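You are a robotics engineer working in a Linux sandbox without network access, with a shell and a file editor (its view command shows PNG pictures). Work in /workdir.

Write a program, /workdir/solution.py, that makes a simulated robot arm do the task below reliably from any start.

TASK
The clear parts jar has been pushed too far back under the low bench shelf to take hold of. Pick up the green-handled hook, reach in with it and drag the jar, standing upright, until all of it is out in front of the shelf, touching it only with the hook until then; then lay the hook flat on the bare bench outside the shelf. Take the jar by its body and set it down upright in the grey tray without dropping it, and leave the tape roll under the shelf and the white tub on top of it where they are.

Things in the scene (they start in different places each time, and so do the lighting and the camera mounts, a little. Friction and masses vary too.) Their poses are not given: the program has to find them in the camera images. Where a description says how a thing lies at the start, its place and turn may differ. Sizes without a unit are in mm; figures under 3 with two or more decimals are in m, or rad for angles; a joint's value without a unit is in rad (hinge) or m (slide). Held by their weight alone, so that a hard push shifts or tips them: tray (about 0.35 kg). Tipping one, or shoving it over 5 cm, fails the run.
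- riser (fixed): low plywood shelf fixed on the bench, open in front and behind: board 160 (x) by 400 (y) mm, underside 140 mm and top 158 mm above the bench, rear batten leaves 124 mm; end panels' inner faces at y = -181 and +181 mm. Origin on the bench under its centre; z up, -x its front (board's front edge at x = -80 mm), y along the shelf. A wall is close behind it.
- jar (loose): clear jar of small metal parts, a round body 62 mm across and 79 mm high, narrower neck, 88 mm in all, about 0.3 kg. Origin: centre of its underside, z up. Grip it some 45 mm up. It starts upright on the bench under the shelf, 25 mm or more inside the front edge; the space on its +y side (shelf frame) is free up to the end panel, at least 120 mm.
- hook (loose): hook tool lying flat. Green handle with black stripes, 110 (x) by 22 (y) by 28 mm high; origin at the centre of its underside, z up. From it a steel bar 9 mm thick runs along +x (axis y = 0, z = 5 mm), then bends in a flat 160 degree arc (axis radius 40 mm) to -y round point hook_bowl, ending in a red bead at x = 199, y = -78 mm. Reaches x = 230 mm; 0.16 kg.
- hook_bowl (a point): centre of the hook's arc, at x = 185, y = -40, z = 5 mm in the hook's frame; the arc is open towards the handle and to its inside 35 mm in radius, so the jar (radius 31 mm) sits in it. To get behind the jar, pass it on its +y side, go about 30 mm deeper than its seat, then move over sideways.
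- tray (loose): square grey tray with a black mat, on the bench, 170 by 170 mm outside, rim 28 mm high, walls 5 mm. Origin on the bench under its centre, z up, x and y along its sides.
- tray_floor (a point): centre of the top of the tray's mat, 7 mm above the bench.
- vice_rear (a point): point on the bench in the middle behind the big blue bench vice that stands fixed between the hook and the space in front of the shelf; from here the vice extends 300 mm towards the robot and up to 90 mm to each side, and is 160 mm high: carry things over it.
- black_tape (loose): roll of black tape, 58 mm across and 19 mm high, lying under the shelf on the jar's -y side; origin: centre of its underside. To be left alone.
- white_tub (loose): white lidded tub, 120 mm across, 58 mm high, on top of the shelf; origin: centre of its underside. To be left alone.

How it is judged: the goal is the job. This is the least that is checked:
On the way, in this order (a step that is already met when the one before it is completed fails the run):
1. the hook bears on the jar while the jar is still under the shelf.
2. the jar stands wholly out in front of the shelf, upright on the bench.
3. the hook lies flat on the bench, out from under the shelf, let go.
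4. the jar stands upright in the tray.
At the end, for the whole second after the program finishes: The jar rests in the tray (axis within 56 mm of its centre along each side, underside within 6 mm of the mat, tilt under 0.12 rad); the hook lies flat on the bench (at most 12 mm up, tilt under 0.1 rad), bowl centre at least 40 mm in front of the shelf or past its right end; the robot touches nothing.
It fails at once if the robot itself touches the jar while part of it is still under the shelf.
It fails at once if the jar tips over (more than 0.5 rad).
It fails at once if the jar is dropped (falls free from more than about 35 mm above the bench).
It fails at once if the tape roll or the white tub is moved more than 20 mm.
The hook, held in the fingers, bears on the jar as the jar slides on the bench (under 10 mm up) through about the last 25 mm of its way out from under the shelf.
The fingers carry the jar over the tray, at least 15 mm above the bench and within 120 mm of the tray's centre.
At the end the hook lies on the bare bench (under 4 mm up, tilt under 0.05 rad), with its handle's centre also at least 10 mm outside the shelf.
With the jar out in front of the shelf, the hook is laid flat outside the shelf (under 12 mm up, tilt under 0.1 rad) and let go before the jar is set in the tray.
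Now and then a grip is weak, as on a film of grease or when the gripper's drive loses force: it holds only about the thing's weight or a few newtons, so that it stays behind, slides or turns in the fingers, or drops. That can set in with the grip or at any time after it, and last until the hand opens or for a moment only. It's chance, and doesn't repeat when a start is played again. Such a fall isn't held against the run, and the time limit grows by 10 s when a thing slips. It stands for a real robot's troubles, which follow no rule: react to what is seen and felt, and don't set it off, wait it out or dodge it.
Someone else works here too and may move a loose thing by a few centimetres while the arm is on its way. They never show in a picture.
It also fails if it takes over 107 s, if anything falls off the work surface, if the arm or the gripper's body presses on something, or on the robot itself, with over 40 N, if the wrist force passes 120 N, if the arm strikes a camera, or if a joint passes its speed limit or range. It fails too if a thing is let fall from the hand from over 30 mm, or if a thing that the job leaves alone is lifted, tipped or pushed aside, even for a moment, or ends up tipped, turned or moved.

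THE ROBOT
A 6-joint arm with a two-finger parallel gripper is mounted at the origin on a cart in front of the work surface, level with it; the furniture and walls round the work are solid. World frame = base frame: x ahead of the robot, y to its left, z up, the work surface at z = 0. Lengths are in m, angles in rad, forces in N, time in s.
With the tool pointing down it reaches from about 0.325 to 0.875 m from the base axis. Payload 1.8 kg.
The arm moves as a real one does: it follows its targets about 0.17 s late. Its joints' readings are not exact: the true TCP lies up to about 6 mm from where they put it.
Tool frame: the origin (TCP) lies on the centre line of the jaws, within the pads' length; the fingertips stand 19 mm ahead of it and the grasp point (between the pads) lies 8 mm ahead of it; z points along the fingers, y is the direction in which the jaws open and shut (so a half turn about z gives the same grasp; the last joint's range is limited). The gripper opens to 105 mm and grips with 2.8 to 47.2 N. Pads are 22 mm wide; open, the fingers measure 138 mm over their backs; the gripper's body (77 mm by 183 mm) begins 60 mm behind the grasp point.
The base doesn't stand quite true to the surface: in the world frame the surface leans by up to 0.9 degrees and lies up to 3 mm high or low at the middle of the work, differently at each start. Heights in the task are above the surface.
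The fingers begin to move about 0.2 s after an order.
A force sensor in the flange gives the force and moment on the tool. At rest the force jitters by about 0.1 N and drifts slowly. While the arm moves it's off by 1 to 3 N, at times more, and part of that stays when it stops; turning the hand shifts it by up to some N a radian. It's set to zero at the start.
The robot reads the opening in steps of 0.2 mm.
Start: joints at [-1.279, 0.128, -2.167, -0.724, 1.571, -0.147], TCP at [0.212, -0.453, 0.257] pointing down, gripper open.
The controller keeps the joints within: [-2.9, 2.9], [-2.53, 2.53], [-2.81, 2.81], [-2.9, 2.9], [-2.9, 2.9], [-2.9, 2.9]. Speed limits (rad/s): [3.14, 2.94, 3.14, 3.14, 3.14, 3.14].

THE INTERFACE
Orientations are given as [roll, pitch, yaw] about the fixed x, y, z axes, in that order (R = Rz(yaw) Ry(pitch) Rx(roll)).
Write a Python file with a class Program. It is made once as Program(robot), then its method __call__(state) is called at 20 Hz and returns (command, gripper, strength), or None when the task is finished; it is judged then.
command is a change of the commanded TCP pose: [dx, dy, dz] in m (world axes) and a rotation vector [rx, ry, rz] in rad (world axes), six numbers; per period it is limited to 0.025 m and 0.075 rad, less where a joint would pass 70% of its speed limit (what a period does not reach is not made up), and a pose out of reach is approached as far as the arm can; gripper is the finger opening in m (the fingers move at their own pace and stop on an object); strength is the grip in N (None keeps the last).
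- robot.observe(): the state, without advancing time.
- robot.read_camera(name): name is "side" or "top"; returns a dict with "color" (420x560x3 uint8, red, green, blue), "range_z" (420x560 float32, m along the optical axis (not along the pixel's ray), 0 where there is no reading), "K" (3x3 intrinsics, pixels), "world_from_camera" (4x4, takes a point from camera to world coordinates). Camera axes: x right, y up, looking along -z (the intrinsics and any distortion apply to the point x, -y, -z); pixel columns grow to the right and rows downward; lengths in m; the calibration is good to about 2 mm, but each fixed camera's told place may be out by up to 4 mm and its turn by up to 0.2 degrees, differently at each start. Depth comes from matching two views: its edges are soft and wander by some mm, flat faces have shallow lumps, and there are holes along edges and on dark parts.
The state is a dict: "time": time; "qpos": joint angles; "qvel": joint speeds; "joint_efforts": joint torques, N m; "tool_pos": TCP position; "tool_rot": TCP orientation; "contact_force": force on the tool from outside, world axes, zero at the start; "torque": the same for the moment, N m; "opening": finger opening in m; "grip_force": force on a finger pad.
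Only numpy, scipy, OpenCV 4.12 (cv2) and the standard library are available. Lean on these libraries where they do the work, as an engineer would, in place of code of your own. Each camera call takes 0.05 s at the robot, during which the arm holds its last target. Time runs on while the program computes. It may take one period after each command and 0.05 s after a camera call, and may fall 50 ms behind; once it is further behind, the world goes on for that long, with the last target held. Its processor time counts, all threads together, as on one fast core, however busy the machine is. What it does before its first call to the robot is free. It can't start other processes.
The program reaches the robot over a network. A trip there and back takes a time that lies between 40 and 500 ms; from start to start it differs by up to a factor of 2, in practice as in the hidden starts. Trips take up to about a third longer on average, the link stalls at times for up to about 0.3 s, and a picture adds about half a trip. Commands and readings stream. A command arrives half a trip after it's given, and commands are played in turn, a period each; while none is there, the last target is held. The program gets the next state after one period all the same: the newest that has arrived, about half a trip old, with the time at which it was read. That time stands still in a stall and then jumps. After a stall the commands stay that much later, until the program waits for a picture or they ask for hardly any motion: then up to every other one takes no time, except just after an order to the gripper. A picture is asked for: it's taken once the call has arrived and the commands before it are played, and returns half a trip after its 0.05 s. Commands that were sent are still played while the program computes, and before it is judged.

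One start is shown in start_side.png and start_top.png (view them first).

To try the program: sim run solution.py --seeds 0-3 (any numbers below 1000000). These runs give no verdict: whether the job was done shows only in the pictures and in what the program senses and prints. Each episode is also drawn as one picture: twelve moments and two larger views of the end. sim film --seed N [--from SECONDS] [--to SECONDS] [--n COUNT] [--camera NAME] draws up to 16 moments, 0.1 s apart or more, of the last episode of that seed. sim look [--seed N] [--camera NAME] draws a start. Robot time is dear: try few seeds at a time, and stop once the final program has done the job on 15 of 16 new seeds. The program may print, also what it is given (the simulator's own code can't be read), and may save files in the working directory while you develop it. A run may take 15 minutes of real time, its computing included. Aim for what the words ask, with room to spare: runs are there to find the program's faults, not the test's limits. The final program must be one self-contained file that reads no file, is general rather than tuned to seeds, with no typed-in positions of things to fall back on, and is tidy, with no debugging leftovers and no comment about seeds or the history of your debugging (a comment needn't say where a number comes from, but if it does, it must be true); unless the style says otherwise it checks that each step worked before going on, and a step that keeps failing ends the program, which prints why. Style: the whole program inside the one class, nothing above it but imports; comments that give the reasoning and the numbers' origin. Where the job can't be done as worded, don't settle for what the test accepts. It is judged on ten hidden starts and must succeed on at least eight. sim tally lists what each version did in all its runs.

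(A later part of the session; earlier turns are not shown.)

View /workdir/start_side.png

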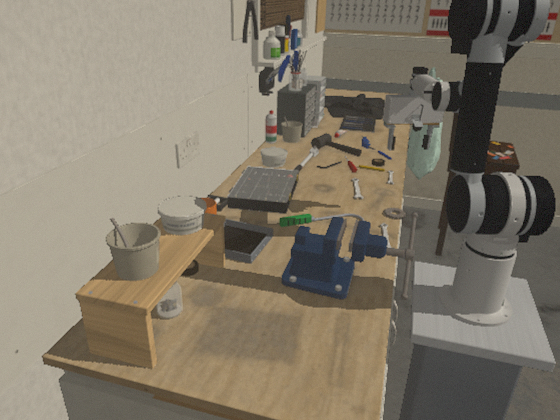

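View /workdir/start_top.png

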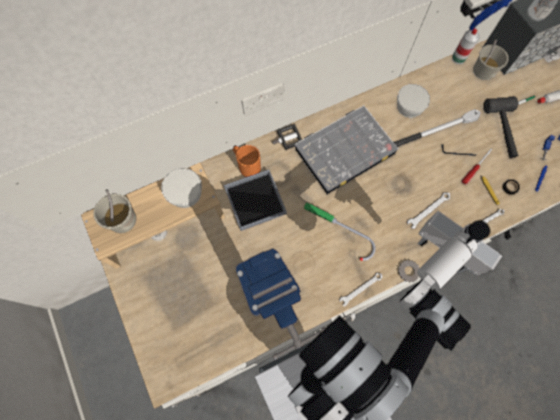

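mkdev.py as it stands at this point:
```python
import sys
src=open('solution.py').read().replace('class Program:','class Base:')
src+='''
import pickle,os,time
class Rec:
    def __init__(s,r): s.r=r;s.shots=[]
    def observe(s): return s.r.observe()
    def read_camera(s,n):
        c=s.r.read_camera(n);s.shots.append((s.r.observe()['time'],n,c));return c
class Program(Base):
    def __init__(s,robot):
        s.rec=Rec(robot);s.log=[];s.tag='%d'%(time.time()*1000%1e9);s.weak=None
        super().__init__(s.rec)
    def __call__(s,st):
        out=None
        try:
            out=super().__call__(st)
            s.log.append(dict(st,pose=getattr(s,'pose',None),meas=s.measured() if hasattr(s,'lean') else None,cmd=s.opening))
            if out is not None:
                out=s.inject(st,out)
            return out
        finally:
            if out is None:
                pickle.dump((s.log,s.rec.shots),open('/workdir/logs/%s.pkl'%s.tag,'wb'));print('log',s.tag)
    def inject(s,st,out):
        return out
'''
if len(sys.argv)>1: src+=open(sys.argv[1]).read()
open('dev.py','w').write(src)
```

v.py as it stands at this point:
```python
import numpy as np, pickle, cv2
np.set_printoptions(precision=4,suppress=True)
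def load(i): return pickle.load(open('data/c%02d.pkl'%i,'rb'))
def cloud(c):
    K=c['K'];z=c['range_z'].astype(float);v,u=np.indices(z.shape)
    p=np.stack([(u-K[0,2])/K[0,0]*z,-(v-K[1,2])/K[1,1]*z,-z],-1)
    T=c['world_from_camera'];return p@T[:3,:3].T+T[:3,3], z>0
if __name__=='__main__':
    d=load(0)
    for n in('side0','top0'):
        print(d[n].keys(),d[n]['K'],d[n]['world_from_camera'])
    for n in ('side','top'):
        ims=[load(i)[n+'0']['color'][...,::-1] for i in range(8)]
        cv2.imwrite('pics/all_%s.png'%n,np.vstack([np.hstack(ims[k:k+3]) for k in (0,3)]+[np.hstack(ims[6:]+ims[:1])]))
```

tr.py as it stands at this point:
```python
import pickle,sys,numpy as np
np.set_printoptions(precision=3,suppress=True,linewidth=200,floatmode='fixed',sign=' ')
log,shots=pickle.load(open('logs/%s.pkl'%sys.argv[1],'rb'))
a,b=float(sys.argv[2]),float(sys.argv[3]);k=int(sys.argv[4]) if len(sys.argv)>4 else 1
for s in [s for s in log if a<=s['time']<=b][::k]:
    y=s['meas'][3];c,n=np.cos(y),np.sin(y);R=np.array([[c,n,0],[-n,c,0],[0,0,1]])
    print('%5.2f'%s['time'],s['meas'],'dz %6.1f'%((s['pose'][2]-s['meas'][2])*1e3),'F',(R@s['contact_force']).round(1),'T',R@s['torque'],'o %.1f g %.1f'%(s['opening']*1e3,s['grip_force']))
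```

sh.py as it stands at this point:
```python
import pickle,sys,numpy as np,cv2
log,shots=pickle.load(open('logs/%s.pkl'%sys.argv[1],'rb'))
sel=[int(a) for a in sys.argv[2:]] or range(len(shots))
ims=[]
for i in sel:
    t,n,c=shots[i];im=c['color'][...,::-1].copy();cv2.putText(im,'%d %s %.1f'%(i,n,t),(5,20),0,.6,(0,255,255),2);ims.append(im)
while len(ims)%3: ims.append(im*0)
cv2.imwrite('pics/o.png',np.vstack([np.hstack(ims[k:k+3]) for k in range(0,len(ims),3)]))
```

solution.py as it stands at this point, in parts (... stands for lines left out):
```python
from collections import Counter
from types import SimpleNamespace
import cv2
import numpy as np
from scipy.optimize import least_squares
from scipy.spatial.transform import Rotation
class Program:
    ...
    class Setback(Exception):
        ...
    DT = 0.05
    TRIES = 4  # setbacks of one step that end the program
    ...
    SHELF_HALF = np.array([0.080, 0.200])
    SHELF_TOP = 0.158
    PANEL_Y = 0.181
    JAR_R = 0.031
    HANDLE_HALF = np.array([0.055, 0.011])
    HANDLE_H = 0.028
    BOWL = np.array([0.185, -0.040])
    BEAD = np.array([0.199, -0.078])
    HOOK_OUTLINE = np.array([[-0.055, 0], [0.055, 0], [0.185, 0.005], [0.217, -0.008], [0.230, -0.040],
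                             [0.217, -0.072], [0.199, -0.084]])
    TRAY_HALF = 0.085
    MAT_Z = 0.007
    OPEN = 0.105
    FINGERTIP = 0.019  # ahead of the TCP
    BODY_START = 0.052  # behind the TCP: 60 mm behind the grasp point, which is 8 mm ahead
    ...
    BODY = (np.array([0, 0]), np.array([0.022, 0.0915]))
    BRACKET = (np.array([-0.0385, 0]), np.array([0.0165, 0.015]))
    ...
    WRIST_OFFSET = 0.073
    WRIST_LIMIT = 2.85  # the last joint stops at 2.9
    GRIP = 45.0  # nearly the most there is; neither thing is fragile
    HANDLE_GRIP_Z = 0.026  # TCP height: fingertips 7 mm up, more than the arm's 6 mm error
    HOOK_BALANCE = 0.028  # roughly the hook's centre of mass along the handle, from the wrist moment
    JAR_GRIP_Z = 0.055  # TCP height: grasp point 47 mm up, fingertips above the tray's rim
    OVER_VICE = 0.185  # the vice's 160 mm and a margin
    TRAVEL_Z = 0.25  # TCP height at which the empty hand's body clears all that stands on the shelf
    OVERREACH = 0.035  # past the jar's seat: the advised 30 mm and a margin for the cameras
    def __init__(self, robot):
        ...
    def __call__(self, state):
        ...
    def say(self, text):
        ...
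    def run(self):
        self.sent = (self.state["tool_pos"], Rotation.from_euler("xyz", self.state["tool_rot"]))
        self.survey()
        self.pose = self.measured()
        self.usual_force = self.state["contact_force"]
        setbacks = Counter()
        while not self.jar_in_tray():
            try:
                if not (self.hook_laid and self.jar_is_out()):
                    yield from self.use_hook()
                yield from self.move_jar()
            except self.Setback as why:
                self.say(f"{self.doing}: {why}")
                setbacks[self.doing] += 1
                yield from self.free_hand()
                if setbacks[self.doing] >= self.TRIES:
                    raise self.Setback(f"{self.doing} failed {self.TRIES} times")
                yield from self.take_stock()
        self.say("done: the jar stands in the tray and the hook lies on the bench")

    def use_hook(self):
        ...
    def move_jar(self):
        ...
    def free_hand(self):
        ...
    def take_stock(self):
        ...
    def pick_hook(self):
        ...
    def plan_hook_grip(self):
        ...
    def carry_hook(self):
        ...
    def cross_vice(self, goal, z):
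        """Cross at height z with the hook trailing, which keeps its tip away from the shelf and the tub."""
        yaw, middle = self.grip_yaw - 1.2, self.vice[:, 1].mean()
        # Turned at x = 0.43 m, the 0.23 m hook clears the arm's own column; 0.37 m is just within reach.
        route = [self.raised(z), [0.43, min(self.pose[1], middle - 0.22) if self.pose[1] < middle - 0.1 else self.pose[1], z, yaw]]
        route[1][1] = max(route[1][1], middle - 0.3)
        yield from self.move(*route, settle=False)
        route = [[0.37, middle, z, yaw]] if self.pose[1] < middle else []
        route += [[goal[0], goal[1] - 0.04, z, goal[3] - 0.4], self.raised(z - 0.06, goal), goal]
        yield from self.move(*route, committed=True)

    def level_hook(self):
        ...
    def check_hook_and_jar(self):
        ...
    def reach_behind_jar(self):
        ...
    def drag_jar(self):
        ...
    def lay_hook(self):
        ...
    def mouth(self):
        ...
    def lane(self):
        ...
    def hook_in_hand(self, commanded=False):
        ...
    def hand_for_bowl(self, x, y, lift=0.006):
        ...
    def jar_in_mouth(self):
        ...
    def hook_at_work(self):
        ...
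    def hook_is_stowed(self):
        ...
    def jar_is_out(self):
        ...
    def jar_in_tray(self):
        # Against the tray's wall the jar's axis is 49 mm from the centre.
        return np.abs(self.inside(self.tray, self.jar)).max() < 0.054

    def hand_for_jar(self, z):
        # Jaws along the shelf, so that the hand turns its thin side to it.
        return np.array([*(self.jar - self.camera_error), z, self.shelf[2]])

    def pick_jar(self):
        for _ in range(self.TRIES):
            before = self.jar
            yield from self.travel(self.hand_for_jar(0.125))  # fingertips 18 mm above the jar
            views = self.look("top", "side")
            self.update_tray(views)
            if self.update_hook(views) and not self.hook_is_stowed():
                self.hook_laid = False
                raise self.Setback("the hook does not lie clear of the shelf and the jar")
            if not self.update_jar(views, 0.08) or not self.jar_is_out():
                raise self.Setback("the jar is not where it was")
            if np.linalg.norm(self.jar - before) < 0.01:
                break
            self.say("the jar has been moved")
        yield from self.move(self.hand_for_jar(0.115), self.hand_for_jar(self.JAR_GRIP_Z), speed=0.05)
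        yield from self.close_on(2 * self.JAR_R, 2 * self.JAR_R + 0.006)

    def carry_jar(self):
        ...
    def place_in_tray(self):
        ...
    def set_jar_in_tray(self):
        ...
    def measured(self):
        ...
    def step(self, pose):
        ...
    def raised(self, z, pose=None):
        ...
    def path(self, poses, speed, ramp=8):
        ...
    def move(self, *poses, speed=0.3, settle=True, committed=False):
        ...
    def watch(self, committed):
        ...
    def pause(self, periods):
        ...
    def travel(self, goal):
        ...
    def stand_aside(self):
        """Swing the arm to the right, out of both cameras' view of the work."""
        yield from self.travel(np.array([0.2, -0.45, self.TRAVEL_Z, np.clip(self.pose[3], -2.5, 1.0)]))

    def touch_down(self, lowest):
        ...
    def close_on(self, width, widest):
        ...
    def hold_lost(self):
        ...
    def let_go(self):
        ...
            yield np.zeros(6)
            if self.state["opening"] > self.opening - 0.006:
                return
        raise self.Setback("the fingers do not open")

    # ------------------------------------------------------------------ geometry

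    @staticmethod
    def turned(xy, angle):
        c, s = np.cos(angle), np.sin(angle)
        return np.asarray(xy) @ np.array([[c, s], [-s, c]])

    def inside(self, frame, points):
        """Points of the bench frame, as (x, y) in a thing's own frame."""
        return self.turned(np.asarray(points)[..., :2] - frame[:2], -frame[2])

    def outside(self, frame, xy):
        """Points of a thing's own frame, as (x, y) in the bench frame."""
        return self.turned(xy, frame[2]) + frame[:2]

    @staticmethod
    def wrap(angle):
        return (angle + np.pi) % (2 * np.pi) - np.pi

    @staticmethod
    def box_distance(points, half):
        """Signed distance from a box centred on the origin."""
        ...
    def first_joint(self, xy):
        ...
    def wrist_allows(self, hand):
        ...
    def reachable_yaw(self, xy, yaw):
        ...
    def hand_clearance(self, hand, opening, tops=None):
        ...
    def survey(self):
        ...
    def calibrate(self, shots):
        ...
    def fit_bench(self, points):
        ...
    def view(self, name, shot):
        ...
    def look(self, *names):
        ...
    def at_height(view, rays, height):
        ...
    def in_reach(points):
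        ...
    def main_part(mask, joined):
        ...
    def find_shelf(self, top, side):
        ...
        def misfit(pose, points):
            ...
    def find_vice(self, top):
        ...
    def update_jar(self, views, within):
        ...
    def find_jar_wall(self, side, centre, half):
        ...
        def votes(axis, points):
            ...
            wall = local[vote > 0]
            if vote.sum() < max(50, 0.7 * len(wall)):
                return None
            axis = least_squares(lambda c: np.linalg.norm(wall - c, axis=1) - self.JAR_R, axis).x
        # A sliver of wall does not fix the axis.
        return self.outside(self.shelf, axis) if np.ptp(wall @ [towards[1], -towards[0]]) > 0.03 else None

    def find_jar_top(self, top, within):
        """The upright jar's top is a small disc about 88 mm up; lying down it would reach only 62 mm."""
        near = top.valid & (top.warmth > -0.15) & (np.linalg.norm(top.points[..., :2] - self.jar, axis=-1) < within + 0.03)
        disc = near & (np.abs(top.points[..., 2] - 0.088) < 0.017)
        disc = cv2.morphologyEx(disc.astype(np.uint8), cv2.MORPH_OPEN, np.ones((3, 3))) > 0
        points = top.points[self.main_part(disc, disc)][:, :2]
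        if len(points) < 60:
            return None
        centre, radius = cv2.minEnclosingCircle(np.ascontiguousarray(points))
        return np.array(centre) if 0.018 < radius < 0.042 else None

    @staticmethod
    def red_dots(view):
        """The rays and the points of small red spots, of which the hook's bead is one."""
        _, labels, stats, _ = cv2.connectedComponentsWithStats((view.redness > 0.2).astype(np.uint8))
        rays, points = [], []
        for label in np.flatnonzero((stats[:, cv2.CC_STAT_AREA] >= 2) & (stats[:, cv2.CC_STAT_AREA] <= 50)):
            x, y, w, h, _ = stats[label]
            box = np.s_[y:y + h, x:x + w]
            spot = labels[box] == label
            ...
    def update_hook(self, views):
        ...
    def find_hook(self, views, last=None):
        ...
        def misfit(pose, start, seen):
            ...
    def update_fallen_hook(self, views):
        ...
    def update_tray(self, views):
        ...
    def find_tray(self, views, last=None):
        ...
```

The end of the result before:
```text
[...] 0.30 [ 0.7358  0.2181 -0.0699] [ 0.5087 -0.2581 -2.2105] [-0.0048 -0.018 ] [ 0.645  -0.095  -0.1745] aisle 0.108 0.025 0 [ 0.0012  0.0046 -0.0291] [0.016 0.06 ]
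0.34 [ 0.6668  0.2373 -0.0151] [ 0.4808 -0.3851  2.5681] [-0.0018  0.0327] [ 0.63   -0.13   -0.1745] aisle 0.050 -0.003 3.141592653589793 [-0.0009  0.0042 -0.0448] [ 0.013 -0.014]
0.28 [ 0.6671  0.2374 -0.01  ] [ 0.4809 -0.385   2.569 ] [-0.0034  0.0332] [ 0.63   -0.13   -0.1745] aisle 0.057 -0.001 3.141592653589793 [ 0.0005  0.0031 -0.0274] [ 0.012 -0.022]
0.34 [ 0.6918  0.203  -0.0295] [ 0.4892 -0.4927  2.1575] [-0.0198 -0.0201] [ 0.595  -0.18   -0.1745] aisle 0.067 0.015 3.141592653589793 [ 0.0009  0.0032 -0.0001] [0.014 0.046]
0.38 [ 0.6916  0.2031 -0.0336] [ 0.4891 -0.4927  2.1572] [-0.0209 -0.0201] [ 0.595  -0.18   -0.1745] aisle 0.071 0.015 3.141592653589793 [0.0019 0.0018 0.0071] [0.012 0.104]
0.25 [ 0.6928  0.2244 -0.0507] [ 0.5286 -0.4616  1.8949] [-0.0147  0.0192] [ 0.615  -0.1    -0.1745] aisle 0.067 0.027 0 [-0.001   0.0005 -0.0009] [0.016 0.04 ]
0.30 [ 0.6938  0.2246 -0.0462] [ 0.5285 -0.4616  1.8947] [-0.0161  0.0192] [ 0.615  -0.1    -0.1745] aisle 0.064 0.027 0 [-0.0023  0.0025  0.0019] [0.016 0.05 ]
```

```bash
cd /workdir; python3 - <<'E'
s=open('solution.py').read()
a=s.index("        route = [self.raised(z), [0.43,");b=s.index("        route = [[0.37, middle")
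s=s[:a]+'''        y = np.clip(self.pose[1], middle - 0.3, middle - 0.22) if self.pose[1] < middle - 0.1 else self.pose[1]
        yield from self.move(self.raised(z), [0.43, y, z, yaw], settle=False)
'''+s[b:]
s=s.replace('''    def pick_jar(self):
''','''    def pick_jar(self):
        self.opening = self.OPEN
''')
open('solution.py','w').write(s)
E
python3 mkdev.py dbg.py; sim run dev.py --seeds 1,3,5,6
```

```text
seed 1: ran (58.21 s, 0.79 s of it while the program computed)
  peaks (forces smoothed over 0.04 s; joint_speed as a share of its limit): {'wrist_N': 24.23, 'joint_speed': 0.45}
  printed:
    [  0.0 s]  tray [ 0.685 -0.145  0.175]
    [  0.0 s]  shelf [0.742 0.185 0.067] hook [ 0.366 -0.386  0.899] jar [0.729 0.171]
    [  4.1 s]  hook True [ 0.366 -0.392  0.899]
    [ 17.6 s]  touch 0.0295 lowest 0.0140
    [ 17.9 s]  jar True [0.732 0.171] shelf-frame [-0.011 -0.013] top []
    [ 17.9 s]  grip [0.027 0.   ] -> [0.025 0.008] flip 0.0
    [ 20.6 s]  jar True [0.73  0.169] shelf-frame [-0.013 -0.015] top []
    [ 27.9 s]  jar True [0.575 0.209] shelf-frame [-0.165  0.035] top []
    [ 33.0 s]  touch 0.0294 lowest 0.0195
    [ 36.6 s]  tray [ 0.685 -0.15   0.175]
    [ 36.6 s]  hook True [0.369 0.341 0.07 ]
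    [ 36.6 s]  jar True [0.579 0.208] shelf-frame [-0.162  0.033] top [None]
    [ 44.9 s]  tray [ 0.68  -0.15   0.175]
    [ 51.7 s]  touch 0.0645 lowest 0.0500
    [ 56.7 s]  tray [ 0.685 -0.15   0.175]
    [ 56.7 s]  jar True [ 0.679 -0.154] shelf-frame [-0.086 -0.334] top [None]
    [ 56.7 s] done: the jar stands in the tray and the hook lies on the bench
    log 219670937
seed 3: ran (60.23 s, 0.76 s of it while the program computed)
  peaks (forces smoothed over 0.04 s; joint_speed as a share of its limit): {'wrist_N': 22.76, 'joint_speed': 0.42}; upsets: ['hook was moved 25 mm at 1.4 s']
  printed:
    [  0.0 s]  tray [ 0.615 -0.185  0.   ]
    [  0.0 s]  shelf [0.661 0.154 0.006] hook [ 0.413 -0.373  1.58 ] jar [0.643 0.146]
    [  4.3 s]  hook False [ 0.413 -0.373  1.58 ]
    [  4.3 s] picking up the hook: the hook is not where it was
    [  5.9 s]  jar True [0.643 0.142] shelf-frame [-0.019 -0.012] top [None]
    [  5.9 s]  hook True [ 0.399 -0.351  1.577]
    [  5.9 s]  tray [ 0.61 -0.19  0.  ]
    [  7.8 s]  hook True [ 0.4   -0.352  1.58 ]
    [ 21.3 s]  touch 0.0320 lowest 0.0140
    [ 21.6 s]  jar True [0.644 0.144] shelf-frame [-0.017 -0.01 ] top []
    [ 21.6 s]  grip [0.027 0.   ] -> [0.016 0.008] flip 0.0
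    [ 24.2 s]  jar True [0.641 0.144] shelf-frame [-0.02 -0.01] top []
    [ 31.1 s]  jar True [0.495 0.201] shelf-frame [-0.167  0.048] top []
    [ 36.0 s]  touch 0.0319 lowest 0.0220
    [ 39.4 s]  tray [ 0.615 -0.185  0.   ]
    [ 39.4 s]  hook True [ 0.3    0.346 -0.003]
    [ 39.4 s]  jar True [0.495 0.201] shelf-frame [-0.166  0.048] top [None]
    [ 47.5 s]  tray [ 0.6   -0.185  0.   ]
    [ 54.4 s]  touch 0.0628 lowest 0.0500
    [ 58.7 s]  tray [ 0.615 -0.185  0.   ]
    [ 58.7 s]  jar True [ 0.623 -0.187] shelf-frame [-0.041 -0.341] top [None]
    [ 58.7 s] done: the jar stands in the tray and the hook lies on the bench
    log 219670967
seed 5: ran (70.85 s, 0.95 s of it while the program computed)
  peaks (forces smoothed over 0.04 s; joint_speed as a share of its limit): {'wrist_N': 28.02, 'joint_speed': 0.4}
  printed:
    [  0.0 s]  tray [ 0.595 -0.18  -0.175]
    [  0.0 s]  shelf [ 0.692  0.203 -0.029] hook [ 0.489 -0.493  2.156] jar [0.672 0.184]
    [  3.7 s]  hook True [ 0.491 -0.497  2.155]
    [ 17.9 s]  touch 0.0307 lowest 0.0140
    [ 18.3 s]  jar True [0.672 0.184] shelf-frame [-0.02 -0.02] top []
    [ 18.3 s]  grip [0.015 0.   ] -> [0.008 0.007] flip 3.1
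    [ 21.0 s]  jar True [0.67  0.183] shelf-frame [-0.022 -0.021] top []
    [ 27.9 s]  jar True [0.531 0.204] shelf-frame [-0.162 -0.003] top []
    [ 33.2 s]  touch 0.0304 lowest 0.0207
    [ 38.8 s]  tray [ 0.595 -0.18  -0.175]
    [ 38.8 s]  hook True [ 0.336  0.356 -0.035]
    [ 38.8 s]  jar True [0.53  0.205] shelf-frame [-0.163 -0.003] top [None]
    [ 42.0 s]  (grip 12.0)
    [ 42.7 s] carrying the jar: the grip has gone weak
    [ 45.1 s]  touch 0.0450 lowest 0.0450
    [ 47.7 s]  jar True [0.529 0.208] shelf-frame [-0.163 -0.   ] top [None]
    [ 47.7 s]  hook True [ 0.335  0.354 -0.027]
    [ 47.7 s]  tray [ 0.595 -0.18  -0.175]
    [ 49.5 s]  tray [ 0.595 -0.18  -0.175]
    [ 49.5 s]  hook True [ 0.336  0.356 -0.033]
    [ 49.5 s]  jar True [0.531 0.208] shelf-frame [-0.161  0.001] top [None]
    [ 58.0 s]  tray [ 0.59  -0.18  -0.175]
    [ 64.8 s]  touch 0.0644 lowest 0.0500
    [ 69.3 s]  tray [ 0.595 -0.18  -0.175]
    [ 69.3 s]  jar True [ 0.599 -0.185] shelf-frame [-0.082 -0.391] top [None]
    [ 69.3 s] done: the jar stands in the tray and the hook lies on the bench
    log 219671111
seed 6: ran (58.0 s, 0.85 s of it while the program computed)
  peaks (forces smoothed over 0.04 s; joint_speed as a share of its limit): {'wrist_N': 23.39, 'joint_speed': 0.41}
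  printed:
    [  0.0 s]  tray [ 0.63  -0.13  -0.175]
    [  0.0 s]  shelf [ 0.667  0.237 -0.004] hook [ 0.481 -0.385  2.569] jar [0.665 0.266]
    [  3.4 s]  hook True [ 0.482 -0.384  2.584]
    [ 17.0 s]  touch 0.0324 lowest 0.0140
    [ 17.4 s]  jar True [0.665 0.27 ] shelf-frame [-0.002  0.032] top []
    [ 17.4 s]  grip [-0.003  0.   ] -> [-0.014  0.006] flip 3.1
    [ 20.4 s]  jar True [0.665 0.271] shelf-frame [-0.003  0.034] top []
    [ 27.1 s]  jar True [0.503 0.239] shelf-frame [-0.164  0.001] top []
    [ 32.0 s]  touch 0.0323 lowest 0.0224
    [ 37.1 s]  tray [ 0.63  -0.13  -0.175]
    [ 37.1 s]  hook True [ 0.306  0.385 -0.013]
    [ 37.1 s]  jar True [0.503 0.239] shelf-frame [-0.164  0.001] top [None]
    [ 45.1 s]  tray [ 0.615 -0.13   0.   ]
    [ 45.1 s] the tray has been moved
    [ 52.1 s]  touch 0.0630 lowest 0.0500
    [ 56.5 s]  tray [ 0.625 -0.13  -0.175]
    [ 56.5 s]  jar True [ 0.618 -0.132] shelf-frame [-0.047 -0.369] top [None]
    [ 56.5 s] done: the jar stands in the tray and the hook lies on the bench
    log 219670983
seed 1 drawn, picture: /workdir/pics/film_14_1.png
seed 3 drawn, picture: /workdir/pics/film_14_3.png
seed 5 drawn, picture: /workdir/pics/film_14_5.png
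seed 6 drawn, picture: /workdir/pics/film_14_6.png
4 run
```

View /workdir/pics/film_14_6.png

```bash
cd /workdir; sim tally; python3 tr.py 219670937 6.5 18.5 4; python3 tr.py 219671111 41.5 43.5 2
cat > rep.py <<'E'
from v import *
import solution,sys
def replay(tag):
    log,shots=pickle.load(open('logs/%s.pkl'%tag,'rb'))
    class R:
        def read_camera(s,n): return shots[0 if n=='top' else 1][2]
    p=solution.Program(R());p.state=log[0];p.survey();return p,log,shots
E
python3 - <<'E'
from rep import *
ims=[]
for tag in('219670937','219670967','219670983'):
    p,log,shots=replay(tag);t,n,c=shots[-2];v=p.view(n,c)
    k=np.unravel_index(np.argmin(np.linalg.norm(v.points-[*p.tray[:2],.01],axis=-1)),v.valid.shape);s=np.s_[k[0]-35:k[0]+35,k[1]-35:k[1]+35]
    im=cv2.applyColorMap(np.clip(v.points[...,2]/.1*255,0,255).astype(np.uint8),cv2.COLORMAP_TURBO);im[~v.valid]=0
    ims.append(np.vstack([c['color'][s][...,::-1],im[s]]))
cv2.imwrite('pics/o.png',cv2.resize(np.hstack(ims),None,fx=6,fy=6,interpolation=0))
E
```

View /workdir/pics/o.png

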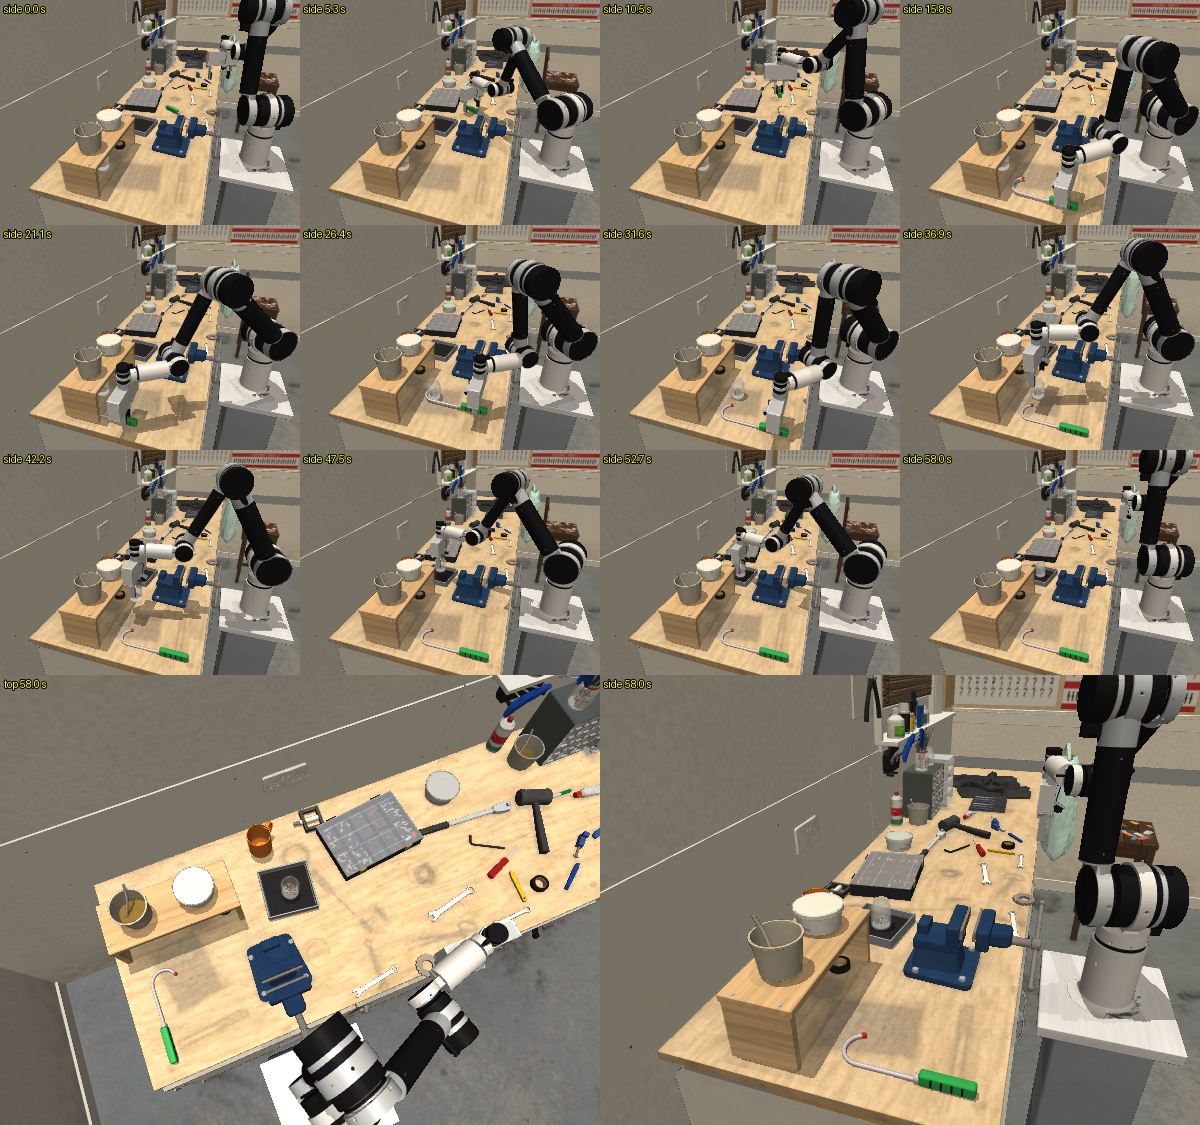

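```text
version 1, cap.py: 1 runs, on seeds 0; peak wrist force 0 N, highest fall 0 mm, largest shift of a thing to be left alone 0 mm
version 2, cap.py: 7 runs, on seeds 1-7; peak wrist force 0 N, highest fall 0 mm, largest shift of a thing to be left alone 0 mm
version 3, dev.py: 2 runs, on seeds 0-1; peak wrist force 25 N, highest fall 0 mm, largest shift of a thing to be left alone 0 mm
version 4, dev.py: 4 runs, on seeds 1,3,5-6; peak wrist force 28 N, highest fall 1 mm, largest shift of a thing to be left alone 0 mm
The program as it stands hasn't run.
 6.52 [ 0.383 -0.365  0.027  0.900] dz   -1.2 F [ 6.200  6.500  0.100] T [ 0.043 -0.058  0.131] o 70.3 g 0.0
 6.75 [ 0.383 -0.365  0.027  0.900] dz   -1.2 F [ 7.300  4.800  1.200] T [-0.104 -0.115  0.132] o 25.7 g 0.0
 6.93 [ 0.383 -0.365  0.027  0.900] dz   -1.3 F [ 6.400  6.300  0.300] T [ 0.000 -0.040  0.137] o 21.7 g 45.0
 7.13 [ 0.383 -0.365  0.027  0.900] dz    0.9 F [ 6.400  6.100  0.700] T [ 0.014 -0.027  0.141] o 21.7 g 45.0
 7.32 [ 0.383 -0.365  0.027  0.900] dz   16.1 F [ 7.000  8.200  7.600] T [ 0.514 -0.137  0.104] o 21.7 g 45.0
 7.53 [ 0.383 -0.365  0.027  0.900] dz   28.0 F [ 6.400  6.100 -2.400] T [ 0.006 -0.049  0.142] o 21.7 g 45.0
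 7.74 [ 0.384 -0.367  0.042  0.900] dz   14.3 F [ 6.000  5.800 -0.900] T [ 0.049 -0.051  0.140] o 21.7 g 45.0
 7.94 [ 0.385 -0.367  0.058  0.900] dz   -2.0 F [ 6.500  5.600 -1.200] T [ 0.066 -0.052  0.118] o 21.7 g 45.0
 8.15 [ 0.383 -0.366  0.057  0.900] dz    0.9 F [ 6.600  6.000 -1.600] T [ 0.048 -0.063  0.127] o 21.7 g 45.0
 8.33 [ 0.383 -0.365  0.057  0.900] dz   36.9 F [ 6.600  5.900 -1.700] T [ 0.044 -0.061  0.121] o 21.7 g 45.0
 8.55 [ 0.382 -0.364  0.058  0.900] dz   95.8 F [ 6.800  6.300 -2.600] T [ 0.052 -0.057  0.138] o 21.7 g 45.0
 8.74 [ 0.381 -0.363  0.085  0.900] dz  117.0 F [ 6.200  5.300 -3.400] T [ 0.030 -0.061  0.132] o 21.7 g 45.0
 8.94 [ 0.379 -0.362  0.141  0.899] dz   70.3 F [ 6.000  6.700 -2.600] T [ 0.023 -0.050  0.130] o 21.7 g 45.0
 9.14 [ 0.379 -0.363  0.192  0.845] dz   19.3 F [ 6.600  6.400 -0.500] T [ 0.046 -0.054  0.163] o 21.7 g 45.0
 9.35 [ 0.382 -0.358  0.208  0.643] dz    2.7 F [ 4.300  6.100 -1.800] T [ 0.067 -0.046  0.127] o 21.7 g 45.0
 9.55 [ 0.388 -0.350  0.209  0.392] dz    1.9 F [ 4.400  6.400 -1.700] T [ 0.031 -0.033  0.118] o 21.7 g 45.0
 9.75 [ 0.395 -0.342  0.211  0.132] dz    0.3 F [ 2.400  5.600 -1.100] T [ 0.055 -0.034  0.092] o 21.7 g 45.0
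 9.90 [ 0.400 -0.336  0.212 -0.062] dz   -0.7 F [ 1.500  4.700 -2.000] T [ 0.048 -0.011  0.086] o 21.7 g 45.0
10.13 [ 0.407 -0.325  0.211 -0.366] dz   -0.2 F [ 1.200  3.700 -1.600] T [ 0.048 -0.007  0.070] o 21.7 g 45.0
10.34 [ 0.413 -0.315  0.211 -0.637] dz    0.0 F [ 1.200  2.500 -1.800] T [ 0.022 -0.003  0.057] o 21.7 g 45.0
10.54 [ 0.419 -0.306  0.211 -0.896] dz    0.1 F [ 0.200  0.600 -2.700] T [ 0.029  0.001  0.012] o 21.7 g 45.0
10.73 [ 0.424 -0.298  0.211 -1.106] dz    0.1 F [ 0.000  0.100 -2.100] T [ 0.032  0.002 -0.008] o 21.7 g 45.0
10.93 [ 0.426 -0.295  0.211 -1.194] dz    0.1 F [ 0.400 -0.600 -1.800] T [ 0.015 -0.015 -0.006] o 21.7 g 45.0
11.12 [ 0.426 -0.284  0.210 -1.205] dz    1.0 F [ 1.400 -0.200 -2.100] T [-0.002 -0.117  0.015] o 21.7 g 45.0
11.34 [ 0.418 -0.237  0.210 -1.204] dz    0.5 F [-0.700 -0.100 -1.800] T [ 0.010 -0.030  0.003] o 21.7 g 45.0
11.54 [ 0.407 -0.180  0.212 -1.204] dz   -0.7 F [ 0.200 -1.400 -1.500] T [ 0.011 -0.016 -0.013] o 21.7 g 45.0
11.75 [ 0.395 -0.119  0.212 -1.204] dz   -0.8 F [ 0.500 -0.200 -1.500] T [ 0.011  0.007 -0.014] o 21.7 g 45.0
11.94 [ 0.384 -0.063  0.212 -1.204] dz   -1.1 F [ 0.900 -0.100 -1.500] T [-0.001  0.019 -0.022] o 21.7 g 45.0
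12.09 [ 0.378 -0.019  0.213 -1.187] dz   -2.2 F [ 0.200  0.500 -3.000] T [-0.013  0.028 -0.007] o 21.7 g 45.0
12.33 [ 0.378  0.051  0.213 -1.033] dz   -1.6 F [ 1.100  0.500 -1.900] T [-0.024  0.016  0.019] o 21.7 g 45.0
12.54 [ 0.391  0.111  0.213 -0.822] dz   -6.9 F [-0.500  1.100 -1.300] T [ 0.014  0.022  0.014] o 21.7 g 45.0
12.75 [ 0.408  0.172  0.214 -0.601] dz  -40.1 F [ 0.100  1.200 -0.700] T [ 0.031  0.008  0.041] o 21.7 g 45.0
12.91 [ 0.418  0.216  0.212 -0.429] dz  -86.0 F [ 1.700  4.500 -0.600] T [ 0.099 -0.023  0.055] o 21.7 g 45.0
13.12 [ 0.423  0.259  0.188 -0.170] dz -117.5 F [ 1.700  6.400 -0.200] T [ 0.089 -0.025  0.085] o 21.7 g 45.0
13.35 [ 0.427  0.282  0.141  0.021] dz  -93.1 F [ 2.700  5.600 -1.600] T [ 0.080 -0.012  0.106] o 21.7 g 45.0
13.55 [ 0.429  0.287  0.087  0.058] dz  -39.1 F [ 2.300  5.900 -1.900] T [ 0.052 -0.032  0.099] o 21.7 g 45.0
13.72 [ 0.427  0.286  0.057  0.061] dz   -9.1 F [ 1.500  5.200 -3.400] T [ 0.055 -0.008  0.105] o 21.7 g 45.0
13.94 [ 0.427  0.287  0.052  0.065] dz   -4.3 F [ 2.400  5.600 -2.000] T [ 0.038 -0.027  0.084] o 21.7 g 45.0
14.15 [ 0.427  0.287  0.050  0.066] dz   -2.2 F [ 2.700  5.500 -1.700] T [ 0.059 -0.013  0.102] o 21.7 g 45.0
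14.35 [ 0.426  0.287  0.049  0.067] dz   -1.6 F [ 2.400  5.400 -1.600] T [ 0.049 -0.029  0.097] o 21.7 g 45.0
14.54 [ 0.426  0.287  0.048  0.067] dz   -3.1 F [ 2.400  5.700 -1.500] T [ 0.048 -0.015  0.097] o 21.7 g 45.0
14.72 [ 0.426  0.287  0.048  0.067] dz   -4.2 F [ 2.300  5.600 -1.700] T [ 0.030 -0.029  0.098] o 21.7 g 45.0
14.93 [ 0.427  0.287  0.046  0.067] dz   -4.5 F [ 2.000  5.800 -1.600] T [ 0.049 -0.023  0.095] o 21.7 g 45.0
15.15 [ 0.427  0.287  0.044  0.067] dz   -4.6 F [ 2.100  5.100 -1.900] T [ 0.023 -0.034  0.100] o 21.7 g 45.0
15.35 [ 0.427  0.287  0.043  0.067] dz   -4.8 F [ 2.500  5.400 -1.500] T [ 0.059 -0.029  0.094] o 21.7 g 45.0
15.53 [ 0.427  0.287  0.041  0.067] dz   -4.9 F [ 2.300  5.500 -1.900] T [ 0.042 -0.030  0.092] o 21.7 g 45.0
15.69 [ 0.427  0.287  0.040  0.067] dz   -5.3 F [ 2.500  5.400 -2.000] T [ 0.046 -0.035  0.095] o 21.7 g 45.0
15.95 [ 0.427  0.287  0.037  0.067] dz   -4.8 F [ 2.100  5.400 -1.700] T [ 0.050 -0.023  0.103] o 21.7 g 45.0
16.12 [ 0.427  0.287  0.036  0.067] dz   -5.0 F [ 2.000  5.400 -1.700] T [ 0.037 -0.024  0.096] o 21.7 g 45.0
16.35 [ 0.427  0.287  0.034  0.067] dz   -4.8 F [ 2.100  5.300 -1.700] T [ 0.053 -0.020  0.101] o 21.7 g 45.0
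16.55 [ 0.427  0.287  0.032  0.067] dz   -4.8 F [ 1.900  5.800 -1.800] T [ 0.045 -0.018  0.093] o 21.7 g 45.0
16.74 [ 0.427  0.287  0.030  0.067] dz   -4.9 F [ 2.500  5.800 -1.300] T [ 0.044 -0.018  0.104] o 21.7 g 45.0
16.95 [ 0.427  0.287  0.029  0.067] dz   -4.8 F [ 1.900  5.300 -1.500] T [ 0.051 -0.018  0.099] o 21.7 g 45.0
17.09 [ 0.427  0.287  0.028  0.067] dz    2.0 F [ 0.400  4.600  5.300] T [-0.180  0.743  0.126] o 21.7 g 45.0
17.35 [ 0.429  0.288  0.027  0.067] dz    2.1 F [-2.700  4.000 19.300] T [-0.497  1.586  0.068] o 21.7 g 45.0
17.52 [ 0.429  0.288  0.027  0.067] dz    2.1 F [  1.200   4.800  10.400] T [-0.220  0.841  0.181] o 21.7 g 45.0
18.12 [ 0.429  0.288  0.031  0.067] dz    0.5 F [ 2.400  5.400 -1.800] T [ 0.058 -0.015  0.094] o 21.7 g 45.0
18.30 [ 0.427  0.287  0.031  0.067] dz    2.9 F [ 2.500  5.400 -1.900] T [ 0.040 -0.027  0.107] o 21.7 g 45.0
41.52 [ 0.525  0.212  0.055 -0.029] dz   -0.4 F [-1.700 -3.300  0.500] T [-0.156  0.119  0.117] o 100.9 g 0.0
41.62 [ 0.525  0.212  0.055 -0.029] dz   -0.4 F [-1.700 -2.900  0.500] T [-0.157  0.109  0.128] o 84.2 g 0.0
41.73 [ 0.525  0.212  0.056 -0.029] dz   -0.5 F [-1.200 -4.100  0.500] T [-0.293  0.071  0.123] o 63.9 g 0.0
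41.82 [ 0.526  0.212  0.056 -0.029] dz   -0.6 F [-1.800 -3.400 -1.200] T [-0.204  0.088  0.124] o 61.1 g 45.0
41.92 [ 0.526  0.212  0.056 -0.029] dz   -0.6 F [-2.200 -3.000 -0.500] T [-0.178  0.215  0.125] o 61.3 g 25.2
42.02 [ 0.526  0.212  0.056 -0.029] dz   -0.4 F [-2.100 -3.200 -0.800] T [-0.177  0.207  0.128] o 61.5 g 12.0
42.12 [ 0.526  0.212  0.056 -0.029] dz   -0.1 F [-2.200 -2.500 -0.700] T [-0.186  0.204  0.122] o 61.5 g 11.9
42.22 [ 0.526  0.212  0.056 -0.029] dz   -0.1 F [-2.200 -3.200 -0.800] T [-0.184  0.216  0.147] o 61.5 g 11.9
42.32 [ 0.526  0.212  0.056 -0.029] dz   -0.1 F [-2.300 -2.900 -0.800] T [-0.193  0.202  0.121] o 61.5 g 11.9
42.38 [ 0.526  0.212  0.056 -0.029] dz   -0.1 F [-2.500 -3.100 -0.900] T [-0.203  0.203  0.128] o 61.5 g 11.9
42.52 [ 0.526  0.212  0.056 -0.029] dz   -0.1 F [-2.500 -3.000 -0.700] T [-0.183  0.209  0.136] o 61.5 g 11.9
42.59 [ 0.526  0.212  0.056 -0.029] dz   -0.1 F [-2.600 -3.000 -1.000] T [-0.189  0.213  0.140] o 61.5 g 11.9
42.73 [ 0.526  0.212  0.056 -0.029] dz   -0.1 F [-2.600 -2.900 -0.900] T [-0.184  0.223  0.139] o 61.5 g 11.9
42.83 [ 0.526  0.212  0.056 -0.029] dz   -0.1 F [-2.500 -3.000 -0.800] T [-0.197  0.220  0.129] o 61.5 g 11.9
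42.92 [ 0.526  0.212  0.056 -0.029] dz   -0.1 F [-2.300 -2.900 -0.900] T [-0.205  0.200  0.130] o 61.5 g 11.9
43.02 [ 0.526  0.212  0.056 -0.029] dz   -0.1 F [-2.400 -2.900 -0.500] T [-0.180  0.212  0.125] o 61.5 g 11.9
43.11 [ 0.526  0.212  0.056 -0.029] dz   -0.1 F [-2.400 -3.000 -1.000] T [-0.194  0.218  0.130] o 61.5 g 11.9
43.19 [ 0.526  0.212  0.056 -0.029] dz   -0.1 F [-2.400 -2.500 -0.700] T [-0.191  0.215  0.131] o 61.5 g 11.9
43.27 [ 0.526  0.212  0.056 -0.029] dz   -0.6 F [-2.300 -2.900 -1.300] T [-0.189  0.208  0.144] o 61.5 g 11.9
43.40 [ 0.526  0.212  0.056 -0.029] dz   -1.4 F [-2.700 -3.000 -0.700] T [-0.184  0.213  0.137] o 61.5 g 11.9
43.48 [ 0.526  0.212  0.056 -0.029] dz   -2.3 F [-2.500 -2.800 -0.800] T [-0.179  0.211  0.124] o 61.5 g 11.9
```

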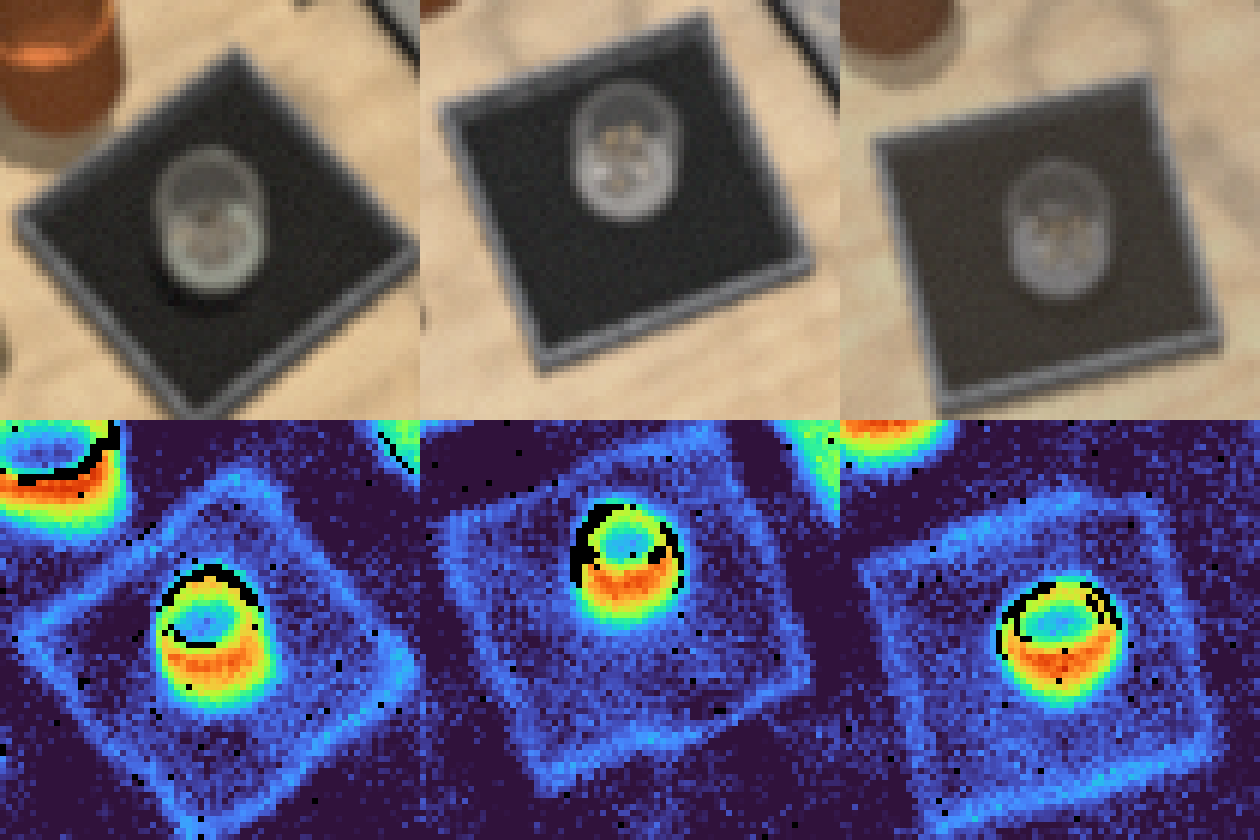

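```bash
cd /workdir; python3 - <<'E'
s=open('solution.py').read()
a=s.index("    def find_jar_top");b=s.index("    @staticmethod\n    def red_dots")
s=s[:a]+'''    def find_jar_top(self, top, within):
        """From above the open jar is a ring 62 mm across and 88 mm high; lying down it would reach only 62 mm."""
        near = top.valid & (top.warmth > -0.15) & (np.linalg.norm(top.points[..., :2] - self.jar, axis=-1) < within + 0.03)
        near &= self.box_distance(self.inside(self.shelf, top.points), self.SHELF_HALF) > 0.01
        ring = near & (top.points[..., 2] > 0.045) & (top.points[..., 2] < 0.11)
        count, labels = cv2.connectedComponents(ring.astype(np.uint8))
        found = []
        for points in (top.points[labels == label] for label in range(1, count)):
            if len(points) > 100 and np.percentile(points[:, 2], 90) > 0.07:
                centre, radius = cv2.minEnclosingCircle(np.ascontiguousarray(points[:, :2]))
                if abs(radius - self.JAR_R) < 0.009:
                    found.append(np.array(centre))
        return min(found, key=lambda centre: np.linalg.norm(centre - self.jar), default=None)

'''+s[b:]
s=s.replace('''        """Swing the arm to the right, out of both cameras' view of the work."""
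        yield from self.travel(np.array([0.2, -0.45, self.TRAVEL_Z, np.clip(self.pose[3], -2.5, 1.0)]))''',
'''        """Go back to where the arm started, from where it hides none of the work."""
        yield from self.travel(np.array([*self.home[:3], np.clip(self.pose[3], self.home[3] - 2, self.home[3] + 2)]))''')
s=s.replace("        self.pose = self.measured()\n        self.usual_force = self.state[\"contact_force\"]\n","        self.pose = self.home = self.measured()\n")
open('solution.py','w').write(s)
E
python3 - <<'E'
from rep import *
for tag in('219670937','219670967','219670983','219671111'):
    p,log,shots=replay(tag);p.jar=p.tray[:2]
    top,side=[p.view(n,c) for t,n,c in shots[-2:]]
    print(p.find_jar_top(top,.1),p.find_jar_wall(side,p.inside(p.shelf,p.jar),[.1,.1]))
    for i in range(2,len(shots)):
        t,n,c=shots[i];v=p.view(n,c);g=v.green&v.valid&p.in_reach(v.points)&(abs(v.points[...,2])<.25)
        if g.sum(): print('   ',i,n,g.sum(),np.percentile(v.points[g][:,2],[50,75,90]),len(p.red_dots(v)[0]))
E
python3 sh.py 219670967 2 3 4
```

View /workdir/pics/o.png

```text
[ 0.679  -0.1447] [ 0.6791 -0.1537]
    2 top 30 [0.0233 0.0414 0.0641] 3
    3 side 157 [0.0196 0.024  0.0274] 13
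    4 side 470 [0.0226 0.0273 0.0292] 14
    5 side 482 [0.0293 0.0342 0.0366] 11
    6 side 441 [0.0277 0.032  0.0339] 12
    7 top 246 [0.0242 0.0279 0.0305] 3
    8 side 763 [0.022  0.0265 0.0289] 11
    9 top 247 [0.0219 0.0264 0.0291] 3
    10 side 762 [0.0228 0.0265 0.0285] 15
    11 top 245 [0.0241 0.0275 0.03  ] 3
    12 side 762 [0.0226 0.0268 0.0284] 14
[ 0.6265 -0.1904] [ 0.6225 -0.187 ]
    2 top 6 [0.0334 0.0398 0.0426] 3
    3 side 81 [0.023  0.0279 0.0364] 13
    4 top 9 [0.0505 0.0739 0.0991] 3
    5 side 67 [0.0192 0.0226 0.0262] 10
    7 side 59 [0.0232 0.0255 0.0285] 14
    8 side 495 [0.0236 0.0279 0.0311] 16
    9 side 460 [0.0291 0.0342 0.0389] 15
    10 side 473 [0.0275 0.0328 0.0355] 13
    11 top 247 [0.0235 0.0267 0.0293] 2
    12 side 845 [0.0225 0.0264 0.0285] 17
    13 top 257 [0.0221 0.0249 0.0276] 3
    14 side 834 [0.0228 0.0273 0.0295] 13
    15 top 254 [0.0235 0.0264 0.0284] 3
    16 side 826 [0.0218 0.026  0.0282] 14
[ 0.6241 -0.1365] [ 0.6193 -0.1313]
    3 side 190 [0.017  0.0204 0.023 ] 14
    4 side 431 [0.0256 0.0307 0.0337] 11
    5 side 323 [0.0323 0.0362 0.0401] 13
    6 side 443 [0.0285 0.0337 0.0377] 11
    7 top 257 [0.0235 0.0271 0.0298] 3
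    8 side 855 [0.0233 0.0265 0.0279] 11
    9 top 259 [0.0241 0.027  0.0292] 4
    10 side 884 [0.0228 0.0265 0.0279] 13
    11 top 257 [0.0235 0.0262 0.0286] 4
    12 side 889 [0.0231 0.0265 0.028 ] 12
[ 0.6009 -0.1843] [ 0.5991 -0.1852]
    3 side 121 [0.0191 0.023  0.0252] 17
    4 side 475 [0.024  0.03   0.0329] 15
    5 side 452 [0.0286 0.0339 0.0362] 10
    6 side 439 [0.0282 0.0329 0.0363] 9
    7 top 246 [0.0263 0.03   0.0323] 5
    8 side 831 [0.0247 0.0287 0.0305] 10
    9 top 248 [0.0249 0.0289 0.0313] 4
    10 side 824 [0.0239 0.0276 0.0293] 10
    11 top 248 [0.0252 0.0285 0.0307] 4
    12 side 828 [0.024  0.0275 0.0293] 12
    13 top 248 [0.0261 0.0293 0.0328] 4
    14 side 826 [0.0238 0.0282 0.0298] 14
    15 top 247 [0.026  0.0289 0.0317] 5
    16 side 825 [0.0243 0.0281 0.0297] 11
```

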